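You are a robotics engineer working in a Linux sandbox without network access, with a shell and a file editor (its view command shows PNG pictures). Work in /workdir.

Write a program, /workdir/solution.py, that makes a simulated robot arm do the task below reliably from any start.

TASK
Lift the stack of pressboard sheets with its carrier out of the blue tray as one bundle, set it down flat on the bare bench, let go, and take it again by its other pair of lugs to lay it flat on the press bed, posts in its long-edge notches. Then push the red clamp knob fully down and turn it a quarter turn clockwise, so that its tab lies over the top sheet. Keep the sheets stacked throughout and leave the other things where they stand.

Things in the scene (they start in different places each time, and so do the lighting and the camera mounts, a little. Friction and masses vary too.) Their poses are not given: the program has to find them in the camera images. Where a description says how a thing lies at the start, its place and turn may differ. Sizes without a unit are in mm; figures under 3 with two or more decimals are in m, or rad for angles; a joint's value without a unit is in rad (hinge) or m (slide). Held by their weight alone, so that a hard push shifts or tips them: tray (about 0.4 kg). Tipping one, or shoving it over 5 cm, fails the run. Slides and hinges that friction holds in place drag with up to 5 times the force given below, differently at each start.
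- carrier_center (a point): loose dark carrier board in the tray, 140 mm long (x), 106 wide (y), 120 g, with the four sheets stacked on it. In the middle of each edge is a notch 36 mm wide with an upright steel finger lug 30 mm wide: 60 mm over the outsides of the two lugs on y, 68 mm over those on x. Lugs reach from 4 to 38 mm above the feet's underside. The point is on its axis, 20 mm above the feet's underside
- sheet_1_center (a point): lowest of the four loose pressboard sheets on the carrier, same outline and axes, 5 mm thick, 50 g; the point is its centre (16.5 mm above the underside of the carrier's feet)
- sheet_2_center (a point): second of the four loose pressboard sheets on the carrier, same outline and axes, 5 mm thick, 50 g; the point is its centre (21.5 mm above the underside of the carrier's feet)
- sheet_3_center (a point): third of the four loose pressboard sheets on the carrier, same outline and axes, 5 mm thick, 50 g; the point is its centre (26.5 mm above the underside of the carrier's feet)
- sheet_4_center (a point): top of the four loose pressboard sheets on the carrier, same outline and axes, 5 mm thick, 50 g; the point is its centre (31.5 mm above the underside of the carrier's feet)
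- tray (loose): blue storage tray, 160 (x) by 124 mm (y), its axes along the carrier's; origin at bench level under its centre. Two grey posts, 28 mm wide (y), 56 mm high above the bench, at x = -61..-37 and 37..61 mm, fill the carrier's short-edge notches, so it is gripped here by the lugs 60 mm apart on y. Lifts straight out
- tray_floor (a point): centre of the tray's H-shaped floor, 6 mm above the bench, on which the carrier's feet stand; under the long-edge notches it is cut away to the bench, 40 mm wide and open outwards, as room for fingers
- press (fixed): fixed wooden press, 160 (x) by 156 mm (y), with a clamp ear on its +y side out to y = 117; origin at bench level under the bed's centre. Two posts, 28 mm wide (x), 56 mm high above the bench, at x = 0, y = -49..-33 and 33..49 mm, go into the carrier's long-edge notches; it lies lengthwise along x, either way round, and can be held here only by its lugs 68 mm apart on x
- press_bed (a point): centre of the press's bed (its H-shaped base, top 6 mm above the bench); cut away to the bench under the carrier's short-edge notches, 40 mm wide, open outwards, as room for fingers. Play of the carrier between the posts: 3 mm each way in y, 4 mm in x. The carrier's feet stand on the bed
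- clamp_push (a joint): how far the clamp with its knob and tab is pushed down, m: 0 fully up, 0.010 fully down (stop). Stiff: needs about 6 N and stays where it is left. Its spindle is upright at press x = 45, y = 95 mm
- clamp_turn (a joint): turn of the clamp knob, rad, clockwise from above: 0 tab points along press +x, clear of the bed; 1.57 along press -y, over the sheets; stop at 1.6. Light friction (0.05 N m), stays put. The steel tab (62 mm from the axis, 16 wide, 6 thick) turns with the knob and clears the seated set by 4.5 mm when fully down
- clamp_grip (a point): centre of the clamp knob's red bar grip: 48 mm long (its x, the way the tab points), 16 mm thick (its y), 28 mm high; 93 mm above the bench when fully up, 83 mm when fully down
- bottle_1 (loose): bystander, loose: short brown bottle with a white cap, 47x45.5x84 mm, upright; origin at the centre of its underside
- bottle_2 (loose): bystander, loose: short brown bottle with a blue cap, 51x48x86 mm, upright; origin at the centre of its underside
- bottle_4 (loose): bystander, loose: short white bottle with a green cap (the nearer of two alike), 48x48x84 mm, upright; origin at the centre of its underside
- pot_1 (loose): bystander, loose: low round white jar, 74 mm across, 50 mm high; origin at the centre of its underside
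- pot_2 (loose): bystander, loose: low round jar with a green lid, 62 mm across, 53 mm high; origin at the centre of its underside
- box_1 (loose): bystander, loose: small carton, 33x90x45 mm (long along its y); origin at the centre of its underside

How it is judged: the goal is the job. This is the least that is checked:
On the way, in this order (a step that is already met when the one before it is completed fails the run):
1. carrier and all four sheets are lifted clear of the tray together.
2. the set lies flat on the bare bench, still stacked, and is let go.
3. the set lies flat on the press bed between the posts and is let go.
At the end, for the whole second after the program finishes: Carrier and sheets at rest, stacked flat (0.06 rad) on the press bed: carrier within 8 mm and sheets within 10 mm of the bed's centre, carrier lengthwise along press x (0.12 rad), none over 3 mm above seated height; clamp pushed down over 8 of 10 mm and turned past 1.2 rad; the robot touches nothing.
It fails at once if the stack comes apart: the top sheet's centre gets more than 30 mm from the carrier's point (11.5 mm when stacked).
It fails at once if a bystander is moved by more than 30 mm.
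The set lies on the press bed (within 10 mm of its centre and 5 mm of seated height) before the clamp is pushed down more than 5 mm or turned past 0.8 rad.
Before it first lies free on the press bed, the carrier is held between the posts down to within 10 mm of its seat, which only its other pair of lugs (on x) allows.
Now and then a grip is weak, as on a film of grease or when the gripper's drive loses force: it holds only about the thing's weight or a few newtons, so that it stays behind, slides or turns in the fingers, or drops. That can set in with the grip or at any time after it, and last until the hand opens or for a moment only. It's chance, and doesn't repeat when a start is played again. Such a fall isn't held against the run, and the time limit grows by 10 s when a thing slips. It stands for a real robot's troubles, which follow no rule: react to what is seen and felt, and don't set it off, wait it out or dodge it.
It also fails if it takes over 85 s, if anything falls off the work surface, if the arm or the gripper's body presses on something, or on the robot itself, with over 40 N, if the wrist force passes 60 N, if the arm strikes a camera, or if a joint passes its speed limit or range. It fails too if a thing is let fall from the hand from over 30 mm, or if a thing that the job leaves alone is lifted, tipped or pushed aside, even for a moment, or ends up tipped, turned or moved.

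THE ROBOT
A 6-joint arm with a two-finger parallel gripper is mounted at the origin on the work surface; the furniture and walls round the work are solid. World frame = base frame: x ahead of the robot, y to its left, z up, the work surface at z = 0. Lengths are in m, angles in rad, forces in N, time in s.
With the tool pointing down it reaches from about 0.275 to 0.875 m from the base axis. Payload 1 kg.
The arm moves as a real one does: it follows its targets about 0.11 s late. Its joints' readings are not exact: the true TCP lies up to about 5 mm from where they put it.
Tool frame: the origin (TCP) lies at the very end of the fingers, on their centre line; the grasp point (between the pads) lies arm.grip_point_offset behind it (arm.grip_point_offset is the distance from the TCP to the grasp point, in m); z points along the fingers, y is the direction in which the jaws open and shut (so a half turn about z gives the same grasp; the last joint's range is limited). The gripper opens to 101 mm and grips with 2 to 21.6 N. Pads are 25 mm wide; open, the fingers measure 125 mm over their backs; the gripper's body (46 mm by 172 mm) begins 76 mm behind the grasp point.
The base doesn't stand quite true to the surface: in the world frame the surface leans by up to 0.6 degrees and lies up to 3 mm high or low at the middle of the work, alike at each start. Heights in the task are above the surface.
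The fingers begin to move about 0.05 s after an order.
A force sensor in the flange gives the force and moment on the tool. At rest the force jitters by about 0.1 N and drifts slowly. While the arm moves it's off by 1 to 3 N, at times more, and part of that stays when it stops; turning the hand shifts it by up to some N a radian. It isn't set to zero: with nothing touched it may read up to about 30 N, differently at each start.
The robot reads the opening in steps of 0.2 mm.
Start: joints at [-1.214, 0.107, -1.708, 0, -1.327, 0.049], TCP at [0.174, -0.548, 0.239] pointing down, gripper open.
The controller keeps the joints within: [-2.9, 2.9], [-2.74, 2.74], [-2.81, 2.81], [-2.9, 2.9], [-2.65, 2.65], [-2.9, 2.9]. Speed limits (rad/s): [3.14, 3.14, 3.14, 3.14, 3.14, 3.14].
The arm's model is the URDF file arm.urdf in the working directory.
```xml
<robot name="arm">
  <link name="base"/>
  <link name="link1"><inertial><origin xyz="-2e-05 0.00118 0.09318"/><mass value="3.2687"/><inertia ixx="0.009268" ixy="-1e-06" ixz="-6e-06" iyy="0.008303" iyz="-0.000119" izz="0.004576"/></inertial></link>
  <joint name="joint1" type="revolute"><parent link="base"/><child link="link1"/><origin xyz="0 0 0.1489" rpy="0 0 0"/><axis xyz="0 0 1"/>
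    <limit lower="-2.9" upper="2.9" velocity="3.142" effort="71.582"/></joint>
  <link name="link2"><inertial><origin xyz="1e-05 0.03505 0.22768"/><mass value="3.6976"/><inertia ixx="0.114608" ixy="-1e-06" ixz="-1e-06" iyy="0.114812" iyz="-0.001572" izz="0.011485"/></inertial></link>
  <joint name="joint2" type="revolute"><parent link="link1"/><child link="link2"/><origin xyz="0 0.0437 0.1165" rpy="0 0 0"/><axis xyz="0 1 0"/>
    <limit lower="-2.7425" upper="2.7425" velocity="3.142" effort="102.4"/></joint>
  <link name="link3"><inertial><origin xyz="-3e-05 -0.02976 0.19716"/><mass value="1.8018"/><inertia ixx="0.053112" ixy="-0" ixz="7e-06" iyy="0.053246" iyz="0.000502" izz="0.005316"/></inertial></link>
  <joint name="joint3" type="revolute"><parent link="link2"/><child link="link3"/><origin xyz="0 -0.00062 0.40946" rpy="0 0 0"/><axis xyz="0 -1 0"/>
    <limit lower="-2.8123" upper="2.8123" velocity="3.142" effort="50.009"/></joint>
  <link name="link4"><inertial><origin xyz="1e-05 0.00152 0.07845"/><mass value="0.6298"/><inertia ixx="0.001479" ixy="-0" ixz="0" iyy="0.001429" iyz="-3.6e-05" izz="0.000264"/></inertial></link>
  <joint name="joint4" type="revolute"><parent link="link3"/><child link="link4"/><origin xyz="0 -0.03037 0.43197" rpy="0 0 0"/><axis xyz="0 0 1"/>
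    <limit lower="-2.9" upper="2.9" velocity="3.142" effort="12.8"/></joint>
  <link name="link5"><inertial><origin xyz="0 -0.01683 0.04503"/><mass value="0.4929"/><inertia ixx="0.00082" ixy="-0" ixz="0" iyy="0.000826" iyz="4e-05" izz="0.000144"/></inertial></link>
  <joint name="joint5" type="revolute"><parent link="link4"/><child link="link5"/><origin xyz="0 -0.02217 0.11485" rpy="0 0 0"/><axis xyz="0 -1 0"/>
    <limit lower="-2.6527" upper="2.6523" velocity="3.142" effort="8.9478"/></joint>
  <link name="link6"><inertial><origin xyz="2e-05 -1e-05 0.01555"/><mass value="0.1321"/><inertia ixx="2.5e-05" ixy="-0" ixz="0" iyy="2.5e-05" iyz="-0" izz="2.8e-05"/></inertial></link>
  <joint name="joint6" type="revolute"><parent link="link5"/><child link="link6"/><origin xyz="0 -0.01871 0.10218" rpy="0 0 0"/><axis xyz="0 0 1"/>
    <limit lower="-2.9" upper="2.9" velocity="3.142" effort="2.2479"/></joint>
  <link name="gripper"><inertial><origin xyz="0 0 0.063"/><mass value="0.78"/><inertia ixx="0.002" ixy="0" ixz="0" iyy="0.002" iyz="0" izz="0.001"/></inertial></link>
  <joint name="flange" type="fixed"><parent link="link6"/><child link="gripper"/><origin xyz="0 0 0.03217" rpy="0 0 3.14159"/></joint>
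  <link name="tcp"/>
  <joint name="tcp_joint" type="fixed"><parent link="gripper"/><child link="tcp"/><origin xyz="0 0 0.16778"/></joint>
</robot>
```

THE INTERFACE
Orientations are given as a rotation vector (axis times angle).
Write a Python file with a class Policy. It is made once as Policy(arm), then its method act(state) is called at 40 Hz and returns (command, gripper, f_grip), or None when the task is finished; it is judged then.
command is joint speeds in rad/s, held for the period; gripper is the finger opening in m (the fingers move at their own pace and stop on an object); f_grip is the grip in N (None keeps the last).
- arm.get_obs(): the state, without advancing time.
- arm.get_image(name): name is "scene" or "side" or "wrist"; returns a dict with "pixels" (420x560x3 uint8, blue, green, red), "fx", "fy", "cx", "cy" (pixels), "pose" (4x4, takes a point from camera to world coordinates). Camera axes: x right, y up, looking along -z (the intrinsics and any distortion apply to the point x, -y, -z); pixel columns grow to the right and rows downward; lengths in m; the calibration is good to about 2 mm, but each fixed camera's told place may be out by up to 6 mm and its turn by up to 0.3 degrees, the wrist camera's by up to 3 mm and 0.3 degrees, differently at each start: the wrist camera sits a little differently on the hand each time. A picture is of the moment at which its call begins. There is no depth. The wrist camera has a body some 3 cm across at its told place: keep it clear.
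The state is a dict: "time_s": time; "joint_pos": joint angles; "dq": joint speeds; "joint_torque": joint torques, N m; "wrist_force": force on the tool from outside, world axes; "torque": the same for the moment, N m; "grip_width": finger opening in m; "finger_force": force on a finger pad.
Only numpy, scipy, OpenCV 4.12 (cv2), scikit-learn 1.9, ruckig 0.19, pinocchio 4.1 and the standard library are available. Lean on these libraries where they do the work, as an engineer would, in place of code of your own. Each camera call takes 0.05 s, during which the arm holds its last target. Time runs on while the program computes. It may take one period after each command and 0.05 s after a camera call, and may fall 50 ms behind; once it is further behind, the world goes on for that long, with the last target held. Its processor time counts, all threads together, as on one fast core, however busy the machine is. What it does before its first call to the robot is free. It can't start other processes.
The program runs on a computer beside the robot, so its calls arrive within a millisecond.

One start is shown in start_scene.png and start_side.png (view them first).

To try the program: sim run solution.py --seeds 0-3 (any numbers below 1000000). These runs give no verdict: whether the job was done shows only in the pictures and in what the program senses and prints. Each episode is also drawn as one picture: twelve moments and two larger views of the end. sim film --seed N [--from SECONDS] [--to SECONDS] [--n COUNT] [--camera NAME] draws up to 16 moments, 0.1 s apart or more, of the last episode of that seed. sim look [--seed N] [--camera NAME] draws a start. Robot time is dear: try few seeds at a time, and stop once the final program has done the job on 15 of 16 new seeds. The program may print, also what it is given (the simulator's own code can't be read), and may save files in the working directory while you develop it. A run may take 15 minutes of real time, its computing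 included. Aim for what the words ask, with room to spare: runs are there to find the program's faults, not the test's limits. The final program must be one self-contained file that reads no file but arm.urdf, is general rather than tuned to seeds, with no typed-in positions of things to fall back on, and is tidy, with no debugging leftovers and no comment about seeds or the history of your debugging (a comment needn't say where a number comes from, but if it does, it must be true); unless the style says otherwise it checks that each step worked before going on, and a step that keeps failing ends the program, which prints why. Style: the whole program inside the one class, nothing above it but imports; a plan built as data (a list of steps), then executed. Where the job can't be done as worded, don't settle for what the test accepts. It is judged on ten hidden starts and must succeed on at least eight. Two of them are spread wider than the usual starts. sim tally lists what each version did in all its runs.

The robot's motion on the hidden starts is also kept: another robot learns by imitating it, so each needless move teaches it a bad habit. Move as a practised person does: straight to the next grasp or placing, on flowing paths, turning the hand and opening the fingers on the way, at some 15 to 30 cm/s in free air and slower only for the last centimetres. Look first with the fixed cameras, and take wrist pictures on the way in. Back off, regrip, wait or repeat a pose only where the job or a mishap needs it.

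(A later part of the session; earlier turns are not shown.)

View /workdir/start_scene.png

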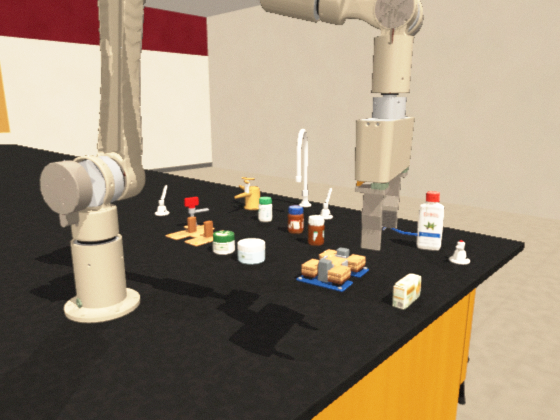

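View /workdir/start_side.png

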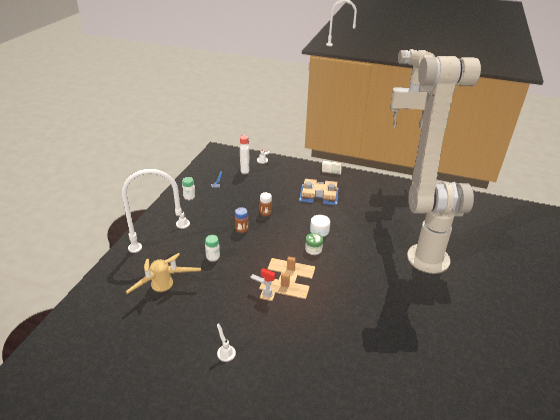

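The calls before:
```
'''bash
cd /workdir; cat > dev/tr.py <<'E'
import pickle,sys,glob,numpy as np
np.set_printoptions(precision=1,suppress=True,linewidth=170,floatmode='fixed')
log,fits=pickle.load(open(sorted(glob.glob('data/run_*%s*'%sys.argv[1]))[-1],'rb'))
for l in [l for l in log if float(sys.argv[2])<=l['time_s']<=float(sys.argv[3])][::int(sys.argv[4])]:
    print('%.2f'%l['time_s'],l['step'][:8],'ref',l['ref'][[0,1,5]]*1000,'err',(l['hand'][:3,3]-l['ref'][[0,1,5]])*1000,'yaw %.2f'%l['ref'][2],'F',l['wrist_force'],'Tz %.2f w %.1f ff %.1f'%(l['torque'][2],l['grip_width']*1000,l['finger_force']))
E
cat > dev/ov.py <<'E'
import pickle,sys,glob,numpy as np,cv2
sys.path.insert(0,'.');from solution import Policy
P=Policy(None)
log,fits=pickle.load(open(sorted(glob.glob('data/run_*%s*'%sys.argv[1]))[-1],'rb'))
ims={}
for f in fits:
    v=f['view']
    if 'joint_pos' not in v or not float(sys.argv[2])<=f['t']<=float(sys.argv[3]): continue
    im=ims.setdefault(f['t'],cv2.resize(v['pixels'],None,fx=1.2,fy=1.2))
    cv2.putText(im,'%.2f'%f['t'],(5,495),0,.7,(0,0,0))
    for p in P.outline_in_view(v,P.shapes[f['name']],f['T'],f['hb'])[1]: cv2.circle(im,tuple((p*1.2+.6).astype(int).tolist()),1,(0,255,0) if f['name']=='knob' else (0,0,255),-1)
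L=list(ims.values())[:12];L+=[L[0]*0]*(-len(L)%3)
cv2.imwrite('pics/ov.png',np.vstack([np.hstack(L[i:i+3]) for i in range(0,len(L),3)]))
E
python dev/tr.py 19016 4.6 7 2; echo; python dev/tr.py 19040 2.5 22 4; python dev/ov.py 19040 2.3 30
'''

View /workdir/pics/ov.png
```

```text
4.62 take the ref [467.9 377.5  80.7] err [-2.6 11.0 16.3] yaw -0.41 F [ -5.6   4.7 -10.9] Tz 0.07 w 77.9 ff 0.0
4.72 take the ref [468.9 374.6  75.7] err [-0.2  7.8  8.5] yaw -0.41 F [ -4.6   4.4 -11.3] Tz 0.07 w 77.9 ff 0.0
4.77 take the ref [469.5 372.6  72.9] err [-1.3  6.0  5.9] yaw -0.41 F [ -6.1   2.9 -11.8] Tz 0.06 w 77.9 ff 0.0
4.82 take the ref [469.9 371.7  72.1] err [-1.1  5.8  3.8] yaw -0.41 F [ -5.3   4.5 -11.8] Tz 0.07 w 77.9 ff 0.0
4.87 take the ref [470.3 371.7  72.0] err [0.7 5.0 2.2] yaw -0.41 F [ -4.9   4.5 -11.0] Tz 0.08 w 77.9 ff 0.0
4.92 take the ref [470.7 372.1  71.5] err [1.5 2.7 1.5] yaw -0.40 F [ -3.9   4.7 -10.9] Tz 0.07 w 77.9 ff 0.0
4.97 take the ref [470.9 372.3  69.3] err [1.3 1.7 2.8] yaw -0.40 F [ -5.3   4.3 -11.3] Tz 0.08 w 77.9 ff 0.0
5.02 take the ref [470.9 372.3  65.4] err [1.7 2.5 6.3] yaw -0.40 F [ -5.3   4.5 -11.2] Tz 0.06 w 77.9 ff 0.0
5.07 take the ref [470.9 372.3  60.9] err [ 2.5  3.2 10.1] yaw -0.40 F [ -4.9   4.2 -10.9] Tz 0.05 w 77.9 ff 0.0
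5.12 take the ref [470.9 372.3  56.4] err [ 3.4  3.6 12.4] yaw -0.40 F [ -5.6   4.4 -10.6] Tz 0.06 w 77.9 ff 0.0
5.17 take the ref [470.9 372.3  52.1] err [ 3.5  3.7 12.8] yaw -0.40 F [ -5.4   3.0 -10.7] Tz 0.07 w 77.9 ff 0.0
5.22 take the ref [470.9 372.3  48.9] err [ 2.3  3.1 10.6] yaw -0.40 F [ -3.9   3.9 -10.1] Tz 0.06 w 77.9 ff 0.0
5.27 take the ref [470.9 372.3  47.0] err [1.2 2.0 6.9] yaw -0.40 F [ -4.1   3.6 -11.0] Tz 0.08 w 77.9 ff 0.0
5.32 take the ref [470.9 372.3  45.0] err [0.2 1.0 3.9] yaw -0.40 F [ -4.7   4.5 -13.1] Tz 0.07 w 77.9 ff 0.0
5.37 take the ref [470.9 372.3  42.2] err [-0.6  0.3  3.3] yaw -0.40 F [ -5.2   4.6 -10.8] Tz 0.07 w 77.9 ff 0.0
5.42 take the ref [470.9 372.3  39.2] err [-0.4  0.4  4.6] yaw -0.40 F [ -5.6   4.5 -11.7] Tz 0.04 w 77.9 ff 0.0
5.47 take the ref [470.9 372.3  35.5] err [0.7 1.2 7.1] yaw -0.40 F [ -5.4   4.9 -10.5] Tz 0.07 w 77.9 ff 0.0
5.52 take the ref [470.9 372.3  31.1] err [1.5 1.7 9.8] yaw -0.40 F [-5.3  3.8 -9.9] Tz 0.07 w 77.9 ff 0.0
5.57 take the ref [470.9 372.3  26.6] err [ 1.6  1.8 11.4] yaw -0.40 F [ -5.4   4.0 -10.0] Tz 0.06 w 77.9 ff 0.0
5.62 take the ref [470.9 372.3  22.2] err [ 1.3  1.6 11.6] yaw -0.40 F [ -5.6   5.0 -10.2] Tz 0.06 w 77.9 ff 0.0
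5.67 take the ref [470.9 372.3  18.7] err [ 0.8  1.0 10.1] yaw -0.40 F [-3.4  4.7 -9.8] Tz 0.06 w 77.9 ff 0.0
5.72 take the ref [470.9 372.3  17.2] err [0.1 0.3 6.5] yaw -0.40 F [ -4.1   3.9 -10.6] Tz 0.08 w 77.9 ff 0.0
5.77 take the ref [470.9 372.3  17.0] err [-0.5 -0.3  2.0] yaw -0.40 F [ -4.8   4.4 -11.4] Tz 0.06 w 77.9 ff 0.0
5.82 take the ref [470.9 372.3  17.0] err [-1.2 -0.9 -1.2] yaw -0.40 F [ -4.9   4.7 -11.5] Tz 0.08 w 77.9 ff 0.0
5.87 take the ref [470.9 372.3  17.0] err [-1.5 -1.2 -2.4] yaw -0.40 F [ -4.6   4.5 -11.3] Tz 0.07 w 77.0 ff 0.0
5.92 take the ref [470.9 372.3  17.0] err [-0.8 -0.7 -1.9] yaw -0.40 F [ -4.4   3.7 -11.0] Tz 0.06 w 72.2 ff 0.0
5.97 take the ref [470.9 372.3  17.0] err [ 0.1  0.2 -1.0] yaw -0.40 F [-4.3  4.4 -9.9] Tz 0.04 w 65.9 ff 0.0
6.02 take the ref [470.9 372.3  17.0] err [ 0.2  0.1 -0.9] yaw -0.40 F [-5.5  5.1 -6.5] Tz 0.06 w 59.9 ff 21.6
6.07 take the ref [470.9 372.3  17.0] err [ 0.2  0.2 -0.9] yaw -0.40 F [ -4.9   5.3 -10.0] Tz 0.06 w 59.9 ff 21.6
6.12 take the ref [470.9 372.3  17.7] err [ 0.2  0.1 -1.6] yaw -0.40 F [ -5.0   5.5 -10.6] Tz 0.07 w 59.9 ff 21.6
6.17 take the ref [470.9 372.3  20.1] err [ 0.2  0.1 -4.0] yaw -0.40 F [ -5.2   5.4 -10.3] Tz 0.06 w 59.9 ff 21.6
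6.22 take the ref [470.9 372.3  24.9] err [ 0.1  0.1 -8.7] yaw -0.40 F [ -4.2   5.0 -12.3] Tz -0.01 w 59.9 ff 21.6
6.27 take the ref [470.9 372.3  31.3] err [ -0.9  -0.6 -15.0] yaw -0.40 F [ -4.7   4.8 -14.6] Tz 0.06 w 59.9 ff 21.6
6.32 take the ref [470.9 372.3  38.3] err [ -3.3  -2.5 -20.3] yaw -0.40 F [ -5.8   4.2 -14.1] Tz 0.04 w 59.9 ff 21.6
6.37 take the ref [470.9 372.3  45.3] err [ -4.3  -3.2 -22.6] yaw -0.40 F [ -5.6   4.1 -15.5] Tz 0.05 w 59.9 ff 21.6
6.42 take the ref [470.9 372.3  48.8] err [ -3.6  -2.9 -18.3] yaw -0.40 F [ -7.5   4.3 -15.3] Tz 0.08 w 59.9 ff 21.6

2.51 take the ref [ 443.5 -193.8   95.0] err [ 0.0  1.1 20.7] yaw -2.51 F [-7.4 -4.7 -2.4] Tz 0.05 w 77.9 ff 0.0
2.66 take the ref [ 443.7 -193.9   83.2] err [-0.7  1.4 13.6] yaw -2.51 F [-8.3 -6.4 -2.4] Tz 0.08 w 77.9 ff 0.0
2.76 take the ref [ 444.0 -194.0   77.5] err [ 3.7 -0.4 11.1] yaw -2.52 F [-6.6 -7.1 -1.1] Tz 0.06 w 77.9 ff 0.0
2.86 take the ref [ 444.0 -194.0   70.1] err [1.5 0.6 9.1] yaw -2.52 F [-6.9 -5.6 -4.1] Tz 0.07 w 77.9 ff 0.0
2.96 take the ref [ 444.0 -194.0   61.1] err [ 4.0 -0.6 13.2] yaw -2.52 F [-7.9 -6.6 -1.7] Tz 0.06 w 77.9 ff 0.0
3.06 take the ref [ 444.0 -194.0   52.1] err [ 3.7 -0.8 13.3] yaw -2.52 F [-7.3 -6.8 -2.6] Tz 0.05 w 77.9 ff 0.0
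3.16 take the ref [ 444.0 -194.0   46.0] err [ 1.6 -0.3  8.7] yaw -2.52 F [-6.3 -7.1 -3.1] Tz 0.06 w 77.9 ff 0.0
3.26 take the ref [ 444.0 -194.0   42.1] err [ 0.5 -0.0  4.6] yaw -2.52 F [-6.4 -5.9 -3.5] Tz 0.06 w 77.9 ff 0.0
3.36 take the ref [ 444.0 -194.0   36.0] err [ 1.0 -0.3  7.0] yaw -2.52 F [-8.2 -5.6 -2.7] Tz 0.07 w 77.9 ff 0.0
3.46 take the ref [ 444.0 -194.0   27.3] err [ 2.2 -0.8 11.1] yaw -2.52 F [-7.1 -6.6 -1.5] Tz 0.06 w 77.9 ff 0.0
3.56 take the ref [ 444.0 -194.0   18.8] err [ 1.5 -0.4 11.3] yaw -2.52 F [-7.4 -6.4 -3.0] Tz 0.07 w 77.9 ff 0.0
3.66 take the ref [ 444.0 -194.0   15.5] err [0.0 0.1 4.7] yaw -2.52 F [-7.4 -6.0 -4.0] Tz 0.05 w 77.9 ff 0.0
3.76 take the ref [ 444.0 -194.0   15.5] err [-1.5  0.6 -1.2] yaw -2.52 F [-7.2 -5.5 -4.5] Tz 0.06 w 77.9 ff 0.0
3.86 take the ref [ 444.0 -194.0   15.5] err [-0.1  0.1 -0.9] yaw -2.52 F [-7.1 -6.0 -2.8] Tz 0.05 w 69.3 ff 0.0
3.96 take the ref [ 444.0 -194.0   15.5] err [-0.7  1.0 -0.8] yaw -2.52 F [-7.3 -5.1 -1.2] Tz 0.07 w 59.9 ff 21.6
4.06 take the ref [ 444.0 -194.0   17.2] err [-0.7  0.8 -2.5] yaw -2.52 F [-7.0 -4.8 -1.7] Tz 0.06 w 59.9 ff 21.6
4.16 take the ref [ 444.0 -194.0   26.5] err [ -0.7   0.7 -11.7] yaw -2.52 F [-6.6 -5.4 -5.6] Tz 0.03 w 59.9 ff 21.6
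4.26 take the ref [ 444.0 -194.0   40.3] err [ -4.3   1.4 -21.0] yaw -2.52 F [-6.8 -7.3 -7.5] Tz 0.05 w 59.9 ff 21.6
4.46 set it d ref [ 444.0 -194.0   54.5] err [ 3.8 -1.5 -4.8] yaw -2.52 F [-7.0 -5.3 -3.0] Tz 0.07 w 59.9 ff 21.6
4.56 set it d ref [ 444.0 -194.0   72.7] err [  0.9  -1.2 -20.4] yaw -2.52 F [-5.5 -7.1 -7.3] Tz 0.06 w 59.9 ff 21.6
4.66 set it d ref [ 444.0 -194.0   92.6] err [ -4.0   1.5 -27.8] yaw -2.52 F [-7.1 -5.7 -8.5] Tz 0.05 w 59.9 ff 21.6
4.76 set it d ref [ 444.0 -194.0  108.9] err [  0.6  -0.7 -21.1] yaw -2.52 F [-6.3 -7.5 -5.2] Tz 0.03 w 59.9 ff 21.6
4.86 set it d ref [ 442.7 -192.7  116.6] err [  2.6  -2.2 -10.1] yaw -2.53 F [-6.6 -5.7 -5.5] Tz 0.07 w 59.9 ff 21.6
4.96 set it d ref [ 436.5 -186.5  117.4] err [ 8.4 -7.9 -0.5] yaw -2.56 F [-7.4 -7.6 -5.8] Tz 0.07 w 59.9 ff 21.6
5.06 set it d ref [ 425.0 -173.4  117.4] err [ 15.9 -16.7   2.3] yaw -2.58 F [-7.0 -7.2 -5.9] Tz 0.06 w 59.9 ff 21.6
5.16 set it d ref [ 411.7 -153.3  117.4] err [ 17.0 -24.6   1.2] yaw -2.61 F [-7.5 -8.2 -5.8] Tz 0.06 w 59.9 ff 21.6
5.26 set it d ref [ 398.4 -128.5  117.4] err [ 16.7 -30.8   0.8] yaw -2.64 F [-7.5 -5.6 -8.5] Tz 0.07 w 59.9 ff 21.6
5.36 set it d ref [ 385.1 -102.5  117.4] err [ 17.2 -32.9   1.6] yaw -2.66 F [-7.8 -7.4 -4.3] Tz 0.08 w 59.9 ff 11.0
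5.46 set it d ref [371.7 -76.5 117.4] err [ 16.8 -32.7   1.3] yaw -2.69 F [-7.7 -5.5 -6.3] Tz 0.07 w 59.9 ff 21.6
5.56 set it d ref [358.4 -50.5 117.4] err [ 17.0 -32.6   1.4] yaw -2.72 F [-5.8 -6.0 -5.2] Tz 0.06 w 59.9 ff 21.6
5.66 set it d ref [345.1 -24.6 117.4] err [ 17.1 -32.5   1.7] yaw -2.75 F [-7.2 -5.5 -5.9] Tz 0.07 w 59.9 ff 21.6
5.76 set it d ref [331.8   0.2 117.4] err [ 16.9 -31.2   1.6] yaw -2.77 F [-8.7 -4.6 -6.8] Tz 0.07 w 59.9 ff 21.6
5.86 set it d ref [318.5  20.0 117.4] err [ 16.8 -25.7   1.5] yaw -2.80 F [-7.8 -5.2 -5.9] Tz 0.07 w 59.9 ff 21.6
6.01 set it d ref [307.1  32.8 115.8] err [ 10.5 -12.4   2.8] yaw -2.83 F [-9.5 -4.0 -5.9] Tz 0.06 w 59.9 ff 21.6
6.11 set it d ref [301.0  38.8 107.5] err [ 8.8 -7.6 10.9] yaw -2.85 F [-9.8 -2.3 -4.8] Tz 0.07 w 59.9 ff 21.6
6.21 set it d ref [299.8  40.0  97.5] err [ 3.5 -2.0 14.5] yaw -2.86 F [-8.2 -5.1 -4.5] Tz 0.07 w 59.9 ff 21.6
6.31 set it d ref [299.8  40.0  87.5] err [-0.2  0.2 13.5] yaw -2.86 F [-8.0 -5.9 -6.4] Tz 0.07 w 59.9 ff 21.6
6.41 set it d ref [299.8  40.0  77.5] err [-0.1  0.4 13.0] yaw -2.86 F [-7.3 -4.7 -5.2] Tz 0.07 w 59.9 ff 21.6
6.51 set it d ref [299.8  40.0  67.5] err [-0.1  0.3 12.4] yaw -2.86 F [-7.2 -5.9 -5.8] Tz 0.08 w 59.9 ff 21.6
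6.61 set it d ref [299.8  40.0  57.5] err [-0.3  0.2 12.0] yaw -2.86 F [-8.2 -5.5 -6.6] Tz 0.08 w 59.9 ff 21.6
6.71 set it d ref [299.8  40.0  47.5] err [-0.2  0.2 11.9] yaw -2.86 F [-9.2 -6.7 -4.7] Tz 0.04 w 59.9 ff 21.6
6.81 set it d ref [299.8  40.0  37.5] err [-0.2  0.2 11.9] yaw -2.86 F [-7.6 -4.5 -6.5] Tz 0.06 w 59.9 ff 21.6
6.91 set it d ref [299.8  40.0  28.2] err [-0.2  0.2 11.2] yaw -2.86 F [-8.6 -5.6 -6.4] Tz 0.08 w 59.9 ff 21.6
7.01 set it d ref [299.8  40.0  24.0] err [-0.4  0.1  5.7] yaw -2.86 F [-8.2 -5.9 -6.5] Tz 0.07 w 59.9 ff 21.6
7.11 set it d ref [299.8  40.0  20.6] err [-1.7 -0.2  2.9] yaw -2.86 F [-8.8 -4.6 -5.9] Tz 0.07 w 59.9 ff 21.6
7.21 set it d ref [299.8  40.0  18.9] err [0.1 0.1 2.0] yaw -2.86 F [-8.3 -6.0 -6.0] Tz 0.08 w 59.9 ff 21.6
7.31 set it d ref [299.8  40.0  17.0] err [0.3 0.1 2.2] yaw -2.86 F [-8.6 -5.5 -5.1] Tz 0.06 w 59.9 ff 21.6
7.41 set it d ref [299.8  40.0  15.0] err [0.2 0.1 2.2] yaw -2.86 F [-8.2 -6.1 -5.4] Tz 0.06 w 59.9 ff 21.6
7.51 set it d ref [299.8  40.0  13.0] err [0.1 0.1 2.2] yaw -2.86 F [-8.4 -5.8 -5.2] Tz 0.08 w 59.9 ff 21.6
7.61 set it d ref [299.8  40.0  11.0] err [-0.0  0.1  2.7] yaw -2.86 F [-8.9 -5.5 -5.0] Tz 0.04 w 59.9 ff 21.6
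7.71 set it d ref [299.8  40.0  13.5] err [ 1.7  0.4 -0.4] yaw -2.86 F [-7.0 -5.0 -2.4] Tz 0.07 w 60.8 ff 0.0
7.81 set it d ref [299.8  40.0  13.7] err [ 0.9  0.2 -0.5] yaw -2.86 F [-7.4 -4.9 -2.9] Tz 0.07 w 71.9 ff 0.0
7.91 set it d ref [299.8  40.0  18.7] err [ 0.8  0.2 -5.0] yaw -2.86 F [-8.0 -5.7 -2.9] Tz 0.07 w 77.3 ff 0.0
8.01 set it d ref [299.8  40.0  32.7] err [ -1.8  -0.4 -16.7] yaw -2.86 F [-8.2 -4.9 -3.5] Tz 0.07 w 77.9 ff 0.0
8.11 take the ref [299.8  40.0  52.2] err [ -3.3  -0.7 -25.7] yaw -2.86 F [-7.9 -5.3 -3.8] Tz 0.08 w 77.9 ff 0.0
8.21 take the ref [299.9  40.0  68.1] err [ -1.9  -0.4 -22.8] yaw -2.83 F [-8.0 -4.1 -4.6] Tz 0.07 w 84.4 ff 0.0
8.31 take the ref [299.9  40.1  75.2] err [  0.6   0.2 -11.1] yaw -2.74 F [-8.6 -4.6 -2.2] Tz 0.05 w 85.7 ff 0.0
8.41 take the ref [300.0  40.1  73.4] err [1.3 0.3 1.1] yaw -2.59 F [-6.9 -5.5 -2.1] Tz 0.04 w 85.9 ff 0.0
8.51 take the ref [300.1  40.1  63.9] err [ 1.2  0.3 11.6] yaw -2.43 F [-7.0 -6.3 -2.9] Tz 0.04 w 85.9 ff 0.0
8.61 take the ref [300.1  40.1  54.9] err [ 2.2  0.5 14.2] yaw -2.26 F [-6.0 -5.2 -3.2] Tz 0.05 w 85.9 ff 0.0
8.71 take the ref [300.2  40.2  52.8] err [0.0 0.0 5.6] yaw -2.09 F [-4.8 -7.4 -3.8] Tz 0.04 w 85.9 ff 0.0
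8.81 take the ref [300.2  40.2  52.8] err [-1.4 -0.3  0.4] yaw -1.92 F [-3.4 -7.9 -3.1] Tz 0.04 w 85.9 ff 0.0
8.91 take the ref [300.3  40.2  52.8] err [ 0.1 -0.0  0.4] yaw -1.75 F [-3.8 -8.1 -4.0] Tz 0.04 w 85.9 ff 0.0
9.01 take the ref [300.4  40.2  52.8] err [-0.6 -0.1 -0.2] yaw -1.58 F [-1.8 -7.6 -4.3] Tz 0.05 w 85.9 ff 0.0
9.11 take the ref [300.4  40.2  52.8] err [ 0.0 -0.1  0.1] yaw -1.41 F [-1.1 -7.7 -2.4] Tz 0.00 w 85.9 ff 0.0
9.21 take the ref [300.5  40.3  52.8] err [-0.5 -0.2 -0.3] yaw -1.25 F [ 0.5 -6.2 -1.8] Tz 0.01 w 85.9 ff 0.0
9.36 take the ref [300.6  40.3  52.8] err [-0.3 -0.2 -0.2] yaw -1.15 F [ 1.4 -6.5 -2.7] Tz 0.01 w 85.9 ff 0.0
9.46 take the ref [300.7  40.4  52.1] err [-0.7 -0.3  0.3] yaw -1.11 F [ 2.0 -4.5 -3.6] Tz 0.03 w 85.9 ff 0.0
9.56 take the ref [300.8  40.4  45.6] err [-0.3 -0.2  6.6] yaw -1.10 F [ 2.6 -4.4 -2.0] Tz 0.03 w 85.9 ff 0.0
9.66 take the ref [300.8  40.5  37.7] err [ 1.9  0.2 11.0] yaw -1.10 F [ 2.8 -5.2 -1.8] Tz 0.03 w 85.9 ff 0.0
9.76 take the ref [300.8  40.5  34.0] err [0.4 0.0 5.8] yaw -1.10 F [ 2.5 -5.0 -2.6] Tz 0.02 w 85.9 ff 0.0
9.86 take the ref [300.8  40.5  28.4] err [-1.5 -0.3  5.2] yaw -1.10 F [ 2.0 -5.2 -3.3] Tz 0.02 w 85.9 ff 0.0
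9.96 take the ref [300.8  40.5  19.6] err [ 1.0  0.3 10.3] yaw -1.10 F [ 2.1 -5.4 -2.7] Tz 0.01 w 85.9 ff 0.0
10.06 take the ref [300.8  40.5  11.1] err [ 0.7  0.2 10.6] yaw -1.10 F [ 2.9 -4.2 -2.2] Tz 0.02 w 85.9 ff 0.0
10.16 take the ref [300.8  40.5   8.2] err [-0.8 -0.1  4.1] yaw -1.10 F [ 1.9 -5.7 -2.4] Tz 0.02 w 85.9 ff 0.0
10.26 take the ref [300.8  40.5   8.2] err [-2.0 -0.4 -1.0] yaw -1.10 F [ 2.1 -5.1 -2.7] Tz 0.01 w 85.9 ff 0.0
10.36 take the ref [300.8  40.5   8.2] err [-0.4 -0.0 -0.9] yaw -1.10 F [ 2.6 -5.2 -2.5] Tz 0.01 w 77.3 ff 0.0
10.46 take the ref [300.8  40.5   8.2] err [-0.6 -0.2 -0.9] yaw -1.10 F [ 1.6 -4.8 -1.3] Tz 0.00 w 68.4 ff 21.4
10.56 take the ref [300.8  40.5   9.8] err [-0.6 -0.2 -2.5] yaw -1.10 F [ 1.9 -5.1 -1.6] Tz 0.01 w 68.4 ff 21.4
10.66 take the ref [300.8  40.5  19.1] err [ -1.1  -0.0 -11.7] yaw -1.10 F [ 3.3 -5.2 -6.3] Tz -0.02 w 68.4 ff 21.4
10.76 take the ref [300.8  40.5  33.0] err [ -6.2  -1.0 -20.6] yaw -1.10 F [ 0.6 -5.4 -8.7] Tz 0.03 w 68.4 ff 21.4
10.91 lay it i ref [300.8  40.5  47.2] err [ -0.9   0.3 -12.7] yaw -1.10 F [ 1.5 -4.6 -4.4] Tz 0.01 w 68.4 ff 21.4
11.01 lay it i ref [300.8  40.5  65.3] err [  0.0   0.2 -21.7] yaw -1.10 F [ 2.9 -5.8 -7.3] Tz 0.02 w 68.4 ff 21.4
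11.11 lay it i ref [300.8  40.5  85.3] err [ -4.2  -0.5 -28.2] yaw -1.10 F [ 1.0 -5.5 -7.5] Tz 0.01 w 68.4 ff 21.4
11.21 lay it i ref [301.5  41.1 105.3] err [ -1.8  -0.4 -26.9] yaw -1.11 F [ 2.3 -5.0 -5.5] Tz -0.00 w 68.4 ff 21.4
11.31 lay it i ref [306.2  45.8 124.0] err [ -6.3  -5.0 -25.5] yaw -1.15 F [ 0.9 -4.0 -5.5] Tz 0.03 w 68.4 ff 21.4
11.41 lay it i ref [317.5  57.1 135.1] err [-14.6 -13.2 -17.7] yaw -1.20 F [ 1.3 -6.0 -7.7] Tz 0.02 w 68.4 ff 21.4
11.51 lay it i ref [335.9  73.4 137.9] err [-21.6 -19.9  -5.1] yaw -1.24 F [ 1.4 -7.5 -6.3] Tz 0.01 w 68.4 ff 21.4
11.61 lay it i ref [359.9  91.2 137.9] err [-29.3 -22.6   0.5] yaw -1.29 F [-0.9 -6.4 -5.5] Tz 0.02 w 68.4 ff 21.4
11.71 lay it i ref [385.8 108.9 137.9] err [-34.2 -23.3  -0.1] yaw -1.34 F [ 0.3 -8.0 -6.8] Tz 0.00 w 68.4 ff 21.4
11.81 lay it i ref [411.8 126.7 137.9] err [-34.5 -23.1  -0.6] yaw -1.39 F [ 0.7 -5.9 -6.0] Tz 0.01 w 68.4 ff 21.4
11.91 lay it i ref [437.6 144.4 137.9] err [-34.0 -22.8  -1.0] yaw -1.44 F [-0.4 -5.5 -4.5] Tz 0.00 w 68.4 ff 21.4
12.01 lay it i ref [460.5 162.0 137.9] err [-31.0 -22.6  -1.8] yaw -1.48 F [ 2.5 -8.7 -6.4] Tz 0.01 w 68.4 ff 21.4
12.16 lay it i ref [477.1 177.5 137.9] err [-13.1 -12.2  -2.8] yaw -1.53 F [ 4.0 -3.3 -7.9] Tz 0.04 w 68.4 ff 21.4
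12.26 lay it i ref [486.8 187.1 137.2] err [-15.6 -13.9  -2.2] yaw -1.56 F [-2.5 -6.8 -5.4] Tz 0.03 w 68.4 ff 21.4
12.36 lay it i ref [490.3 190.2 130.1] err [-6.2 -4.8  3.7] yaw -1.58 F [-0.1 -6.5 -5.9] Tz 0.00 w 68.4 ff 21.4
12.46 lay it i ref [491.3 189.5 118.3] err [ 0.0  1.8 12.3] yaw -1.60 F [ 0.5 -5.4 -4.2] Tz 0.01 w 68.4 ff 21.4
12.56 lay it i ref [491.8 188.9 106.3] err [-0.3  1.8 14.1] yaw -1.61 F [-0.9 -7.4 -4.9] Tz 0.02 w 68.4 ff 21.4
12.66 lay it i ref [491.8 188.9  94.3] err [ 0.9  1.5 15.0] yaw -1.61 F [-1.3 -7.2 -4.9] Tz 0.00 w 68.4 ff 21.4
12.76 lay it i ref [491.8 188.9  82.5] err [ 1.9  1.5 16.3] yaw -1.61 F [-2.2 -7.2 -4.2] Tz 0.03 w 68.4 ff 21.4
12.91 lay it i ref [492.1 189.0  75.4] err [0.7 0.6 6.4] yaw -1.61 F [ 0.3 -7.2 -7.2] Tz 0.03 w 68.4 ff 21.4
13.01 lay it i ref [493.0 189.1  74.7] err [-0.6  0.3  2.5] yaw -1.61 F [-1.8 -8.6 -5.2] Tz 0.01 w 68.4 ff 21.4
13.11 lay it i ref [493.1 189.1  71.6] err [1.5 0.7 4.6] yaw -1.61 F [-1.2 -6.6 -5.6] Tz 0.03 w 68.4 ff 21.4
13.21 lay it i ref [493.1 189.1  64.2] err [ 2.2  1.1 10.5] yaw -1.61 F [-1.4 -6.9 -4.1] Tz 0.02 w 68.4 ff 21.4
13.31 lay it i ref [493.1 189.1  61.2] err [4.3 1.9 8.5] yaw -1.61 F [ 0.2 -6.2 -5.5] Tz 0.01 w 68.4 ff 21.4
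13.41 lay it i ref [493.1 189.1  61.8] err [0.7 0.3 0.3] yaw -1.61 F [-1.5 -7.5 -7.3] Tz 0.01 w 68.4 ff 21.4
13.51 lay it i ref [493.1 189.1  59.3] err [-0.8 -0.4  1.3] yaw -1.61 F [-1.6 -6.9 -5.5] Tz 0.03 w 68.4 ff 21.4
13.61 lay it i ref [493.1 189.1  56.3] err [2.5 1.0 5.3] yaw -1.61 F [-0.2 -7.0 -5.5] Tz 0.04 w 68.4 ff 21.4
13.71 lay it i ref [493.1 189.1  53.2] err [0.9 0.5 4.6] yaw -1.61 F [-1.5 -6.7 -6.4] Tz -0.00 w 68.4 ff 21.4
13.81 lay it i ref [493.1 189.1  47.2] err [0.1 0.1 6.7] yaw -1.61 F [-0.5 -7.6 -6.2] Tz 0.03 w 68.4 ff 21.4
13.91 lay it i ref [493.1 189.1  37.4] err [ 1.4  0.7 12.5] yaw -1.61 F [-0.9 -7.5 -5.4] Tz 0.02 w 68.4 ff 21.4
14.01 lay it i ref [493.1 189.1  27.6] err [ 1.5  0.7 13.2] yaw -1.61 F [ 0.0 -7.6 -5.6] Tz 0.03 w 68.4 ff 21.4
14.11 lay it i ref [493.1 189.1  22.4] err [-1.0 -0.4  6.5] yaw -1.61 F [-0.6 -7.8 -5.8] Tz 0.03 w 68.4 ff 21.4
14.21 lay it i ref [493.1 189.1  21.0] err [-2.4 -1.1 -0.1] yaw -1.61 F [-0.9 -7.1 -6.3] Tz 0.02 w 68.4 ff 21.4
14.31 lay it i ref [493.1 189.1  17.9] err [-0.9 -0.4  2.2] yaw -1.61 F [-1.3 -7.3 -5.8] Tz 0.01 w 68.4 ff 21.4
14.41 lay it i ref [493.1 189.1  16.9] err [1.2 0.5 2.3] yaw -1.61 F [-0.9 -6.3 -5.6] Tz 0.03 w 68.4 ff 21.4
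14.51 lay it i ref [493.1 189.1  15.0] err [-0.8 -0.3  1.7] yaw -1.61 F [-1.6 -6.7 -6.7] Tz 0.02 w 68.4 ff 21.4
14.61 lay it i ref [493.1 189.1  13.0] err [1.2 0.5 3.0] yaw -1.61 F [-0.4 -6.5 -5.7] Tz 0.03 w 68.4 ff 21.4
14.71 lay it i ref [493.1 189.1  11.0] err [1.5 0.6 4.2] yaw -1.61 F [-0.5 -6.7 -1.1] Tz 0.01 w 68.4 ff 21.4
14.81 lay it i ref [493.1 189.1  15.2] err [ 1.5  0.6 -0.0] yaw -1.61 F [-3.3 -7.8  3.5] Tz 0.01 w 68.4 ff 21.4
14.91 lay it i ref [493.1 189.1  15.2] err [ 1.0  0.3 -1.1] yaw -1.61 F [-2.2 -7.0 -2.6] Tz 0.01 w 77.3 ff 0.0
15.01 lay it i ref [493.1 189.1  18.3] err [ 1.5  0.7 -3.2] yaw -1.61 F [-0.4 -7.8 -2.8] Tz 0.04 w 85.2 ff 0.0
15.11 lay it i ref [493.1 189.1  30.0] err [ -0.9  -0.6 -14.0] yaw -1.61 F [-1.3 -8.6 -3.1] Tz 0.02 w 86.1 ff 0.0
15.21 lay it i ref [493.1 189.1  48.9] err [ -2.7  -1.4 -24.7] yaw -1.61 F [-1.8 -8.0 -5.2] Tz 0.03 w 86.4 ff 0.0
15.31 grip the ref [493.1 189.1  68.9] err [ -2.0  -0.9 -26.6] yaw -1.61 F [-1.8 -6.5 -5.0] Tz 0.03 w 86.4 ff 0.0
15.41 grip the ref [493.1 189.1  88.9] err [  0.2  -0.1 -24.8] yaw -1.61 F [ 0.1 -7.2 -2.1] Tz 0.02 w 86.4 ff 0.0
15.51 grip the ref [493.5 189.8 108.0] err [ -0.4  -0.9 -23.5] yaw -1.60 F [-0.9 -6.2 -3.4] Tz 0.02 w 83.2 ff 0.0
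15.61 grip the ref [495.5 193.4 120.3] err [ -2.0  -4.0 -16.0] yaw -1.54 F [-1.5 -7.4 -3.8] Tz 0.02 w 70.8 ff 0.0
15.71 grip the ref [499.4 200.5 123.8] err [-3.2 -7.9 -3.7] yaw -1.42 F [-1.5 -7.3 -3.2] Tz 0.01 w 57.1 ff 0.0
15.81 grip the ref [504.8 210.1 123.9] err [ -5.2 -11.4   2.7] yaw -1.26 F [ 0.5 -6.7 -3.8] Tz 0.02 w 52.6 ff 0.0
15.91 grip the ref [510.4 220.2 123.9] err [ -6.9 -12.9   2.3] yaw -1.09 F [ 0.9 -6.1 -2.9] Tz 0.01 w 52.2 ff 0.0
16.01 grip the ref [516.0 230.3 123.9] err [ -7.7 -13.2   1.0] yaw -0.92 F [ 2.0 -7.0 -2.6] Tz 0.01 w 51.9 ff 0.0
16.11 grip the ref [521.6 240.4 123.9] err [ -7.5 -13.0   0.7] yaw -0.75 F [ 0.9 -6.2 -3.9] Tz 0.03 w 51.9 ff 0.0
16.21 grip the ref [527.2 250.5 123.9] err [ -7.5 -12.8   0.3] yaw -0.58 F [ 2.2 -3.4 -3.6] Tz 0.02 w 51.9 ff 0.0
16.31 grip the ref [532.8 260.6 123.9] err [ -7.4 -12.6  -0.0] yaw -0.41 F [ 4.0 -1.3 -3.1] Tz 0.01 w 51.9 ff 0.0
16.41 grip the ref [538.1 270.0 123.9] err [ -7.0 -11.8  -0.3] yaw -0.25 F [ 4.4 -1.3 -3.2] Tz 0.03 w 51.9 ff 0.0
16.56 grip the ref [541.5 276.5 123.2] err [-2.7 -4.5  0.0] yaw -0.13 F [ 4.4  0.8 -4.8] Tz 0.02 w 51.9 ff 0.0
16.66 grip the ref [542.3 278.5 116.7] err [-1.4 -2.9  6.3] yaw -0.08 F [ 3.3 -0.2 -2.3] Tz 0.02 w 51.9 ff 0.0
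16.76 grip the ref [542.6 279.0 107.7] err [ 0.2  0.5 11.8] yaw -0.09 F [ 3.6  1.2 -2.0] Tz 0.05 w 51.9 ff 0.0
16.86 grip the ref [542.9 279.5  98.7] err [ 0.7  0.8 12.0] yaw -0.14 F [ 4.4  1.7 -3.6] Tz 0.06 w 51.9 ff 0.0
16.96 grip the ref [543.1 279.9  90.8] err [ 0.3  0.6 10.3] yaw -0.19 F [ 4.1  0.8 -1.2] Tz 0.05 w 51.9 ff 0.0
17.06 grip the ref [543.4 280.4  88.9] err [-0.3  0.1  3.0] yaw -0.21 F [ 3.3  0.3 -3.5] Tz 0.03 w 51.9 ff 0.0
17.16 grip the ref [543.5 280.5  88.9] err [-1.2 -0.3 -2.0] yaw -0.21 F [ 3.7  1.0 -2.7] Tz 0.04 w 51.1 ff 0.0
17.26 grip the ref [543.5 280.5  88.9] err [ 0.1  0.6 -0.9] yaw -0.21 F [ 3.4 -0.2 -2.7] Tz 0.02 w 40.0 ff 0.0
17.36 grip the ref [543.5 280.5  88.9] err [-0.2  0.6 -1.3] yaw -0.21 F [ 4.5  0.0 -3.5] Tz 0.04 w 26.0 ff 0.0
17.46 grip the ref [543.5 280.5  88.9] err [-0.6  0.6 -1.8] yaw -0.21 F [ 4.5  0.7 -2.1] Tz 0.13 w 16.0 ff 21.4
17.56 push the ref [543.5 280.5  88.0] err [-0.7  0.6 -0.9] yaw -0.21 F [ 3.6  0.6 -3.8] Tz 0.10 w 16.0 ff 21.4
17.66 push the ref [543.5 280.5  86.5] err [-0.7  0.6  0.6] yaw -0.21 F [ 3.1  0.5 -3.6] Tz 0.14 w 16.0 ff 21.4
17.76 push the ref [543.5 280.5  85.0] err [-0.6  0.7  2.1] yaw -0.21 F [ 2.4  0.4 -1.1] Tz 0.15 w 16.0 ff 21.4
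17.86 push the ref [543.5 280.5  83.5] err [-0.5  0.7  3.6] yaw -0.21 F [ 1.2 -0.1  2.3] Tz 0.16 w 16.0 ff 21.4
17.96 push the ref [543.5 280.5  82.0] err [-0.4  0.8  5.1] yaw -0.21 F [-0.7 -0.9  4.8] Tz 0.16 w 16.0 ff 21.4
18.06 push the ref [543.5 280.5  80.5] err [-0.3  0.8  6.5] yaw -0.21 F [-1.4 -1.4  7.7] Tz 0.14 w 16.0 ff 21.4
18.16 push the ref [543.5 280.5  79.0] err [-0.3  0.8  7.7] yaw -0.21 F [-2.3 -2.4  8.8] Tz 0.17 w 16.0 ff 21.4
18.26 push the ref [543.5 280.5  77.5] err [-0.2  0.8  7.6] yaw -0.21 F [-1.4 -2.4  8.5] Tz 0.17 w 16.0 ff 21.4
18.36 push the ref [543.5 280.5  76.0] err [-0.2  0.8  7.7] yaw -0.21 F [-2.4 -2.1  8.7] Tz 0.15 w 16.0 ff 21.4
18.46 push the ref [543.5 280.5  74.5] err [-0.2  0.8  7.6] yaw -0.21 F [-2.9 -2.8  8.7] Tz 0.15 w 16.0 ff 21.4
18.56 push the ref [543.5 280.5  73.1] err [-0.2  0.8  7.6] yaw -0.21 F [-2.5 -2.7  8.1] Tz 0.17 w 16.0 ff 21.4
18.66 push the ref [543.5 280.5  79.9] err [-0.2  0.8 -0.7] yaw -0.21 F [-1.5 -2.4  8.4] Tz 0.16 w 16.0 ff 21.4
18.76 push the ref [543.5 280.5  79.9] err [-0.5  0.8 -0.8] yaw -0.21 F [ 1.7 -1.7 -0.4] Tz 0.16 w 16.0 ff 21.4
18.86 push the ref [543.5 280.5  79.9] err [-0.5  0.7 -0.8] yaw -0.21 F [ 1.7 -1.4 -0.4] Tz 0.16 w 16.0 ff 21.4
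18.96 turn the ref [543.5 280.5  79.9] err [-0.5  0.7 -0.8] yaw -0.21 F [ 2.0 -1.6 -0.3] Tz 0.15 w 16.0 ff 21.4
19.06 turn the ref [543.5 280.5  79.9] err [-0.4  0.8 -0.8] yaw -0.25 F [ 1.1 -1.6 -0.4] Tz 0.19 w 16.0 ff 21.5
19.16 turn the ref [543.5 280.5  79.9] err [-0.4  0.8 -0.8] yaw -0.34 F [ 0.1 -1.8  0.0] Tz 0.21 w 16.0 ff 21.5
19.26 turn the ref [543.5 280.5  79.9] err [-0.4  0.8 -0.8] yaw -0.48 F [ 1.9 -2.6 -0.3] Tz 0.22 w 16.0 ff 21.5
19.36 turn the ref [543.5 280.5  79.9] err [-0.4  0.9 -0.8] yaw -0.65 F [ 1.3 -2.5 -0.5] Tz 0.21 w 16.0 ff 21.5
19.46 turn the ref [543.5 280.5  79.9] err [-0.4  0.9 -0.8] yaw -0.82 F [ 1.5 -4.3  0.5] Tz 0.21 w 16.0 ff 21.5
19.56 turn the ref [543.5 280.5  79.9] err [-0.3  1.0 -0.8] yaw -0.99 F [ 0.5 -4.9 -0.2] Tz 0.20 w 16.0 ff 21.5
19.66 turn the ref [543.5 280.5  79.9] err [-0.3  1.1 -0.9] yaw -1.16 F [-1.9 -6.0  0.6] Tz 0.19 w 16.0 ff 21.5
19.76 turn the ref [543.5 280.5  79.9] err [-0.2  1.1 -0.9] yaw -1.33 F [-0.4 -6.8  0.4] Tz 0.20 w 16.0 ff 21.5
19.86 turn the ref [543.5 280.5  79.9] err [-0.1  1.1 -0.8] yaw -1.48 F [-2.1 -7.9 -0.9] Tz 0.19 w 16.0 ff 21.5
19.96 turn the ref [543.5 280.5  79.9] err [-0.1  1.1 -0.9] yaw -1.58 F [-3.2 -7.3  0.2] Tz 0.18 w 16.0 ff 21.5
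20.06 turn the ref [543.5 280.5  79.9] err [-0.0  1.2 -0.8] yaw -1.62 F [-5.5 -7.8  0.1] Tz 0.16 w 16.0 ff 21.5
20.16 turn the ref [543.5 280.5  79.9] err [ 0.0  1.2 -0.8] yaw -1.62 F [-4.1 -7.7  0.2] Tz 0.19 w 16.0 ff 21.5
20.26 let go o ref [543.5 280.5  79.9] err [ 0.0  1.2 -0.9] yaw -1.62 F [-4.4 -8.6 -0.5] Tz 0.19 w 16.0 ff 21.5
20.36 let go o ref [543.5 280.5  79.9] err [ 1.2  1.6 -1.2] yaw -1.62 F [-2.9 -7.3 -2.5] Tz 0.04 w 19.1 ff 0.5
20.46 let go o ref [543.5 280.5  79.9] err [ 1.8  2.0 -0.9] yaw -1.62 F [-0.7 -7.6 -3.4] Tz 0.02 w 31.5 ff 0.0
20.56 let go o ref [543.5 280.5  79.9] err [ 1.7  1.8 -1.2] yaw -1.62 F [-0.6 -7.5 -2.8] Tz 0.04 w 45.5 ff 0.0
20.66 let go o ref [543.5 280.5  83.0] err [ 0.7  1.5 -4.5] yaw -1.62 F [-1.0 -8.1 -2.8] Tz 0.03 w 51.3 ff 0.0
20.76 let go o ref [543.5 280.5  94.7] err [ -0.7   0.4 -14.7] yaw -1.62 F [-1.4 -7.9 -3.5] Tz 0.03 w 51.9 ff 0.0
20.86 let go o ref [543.5 280.5 113.0] err [ -2.8  -0.8 -25.2] yaw -1.62 F [-1.6 -7.7 -5.0] Tz 0.01 w 51.9 ff 0.0
20.96 let go o ref [543.5 280.5 128.8] err [ -0.9  -0.0 -21.9] yaw -1.62 F [-1.4 -7.5 -4.2] Tz 0.04 w 51.9 ff 0.0
21.06 let go o ref [543.5 280.5 136.1] err [ 2.2  1.6 -7.8] yaw -1.62 F [-1.3 -7.9 -1.6] Tz 0.04 w 51.9 ff 0.0
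```

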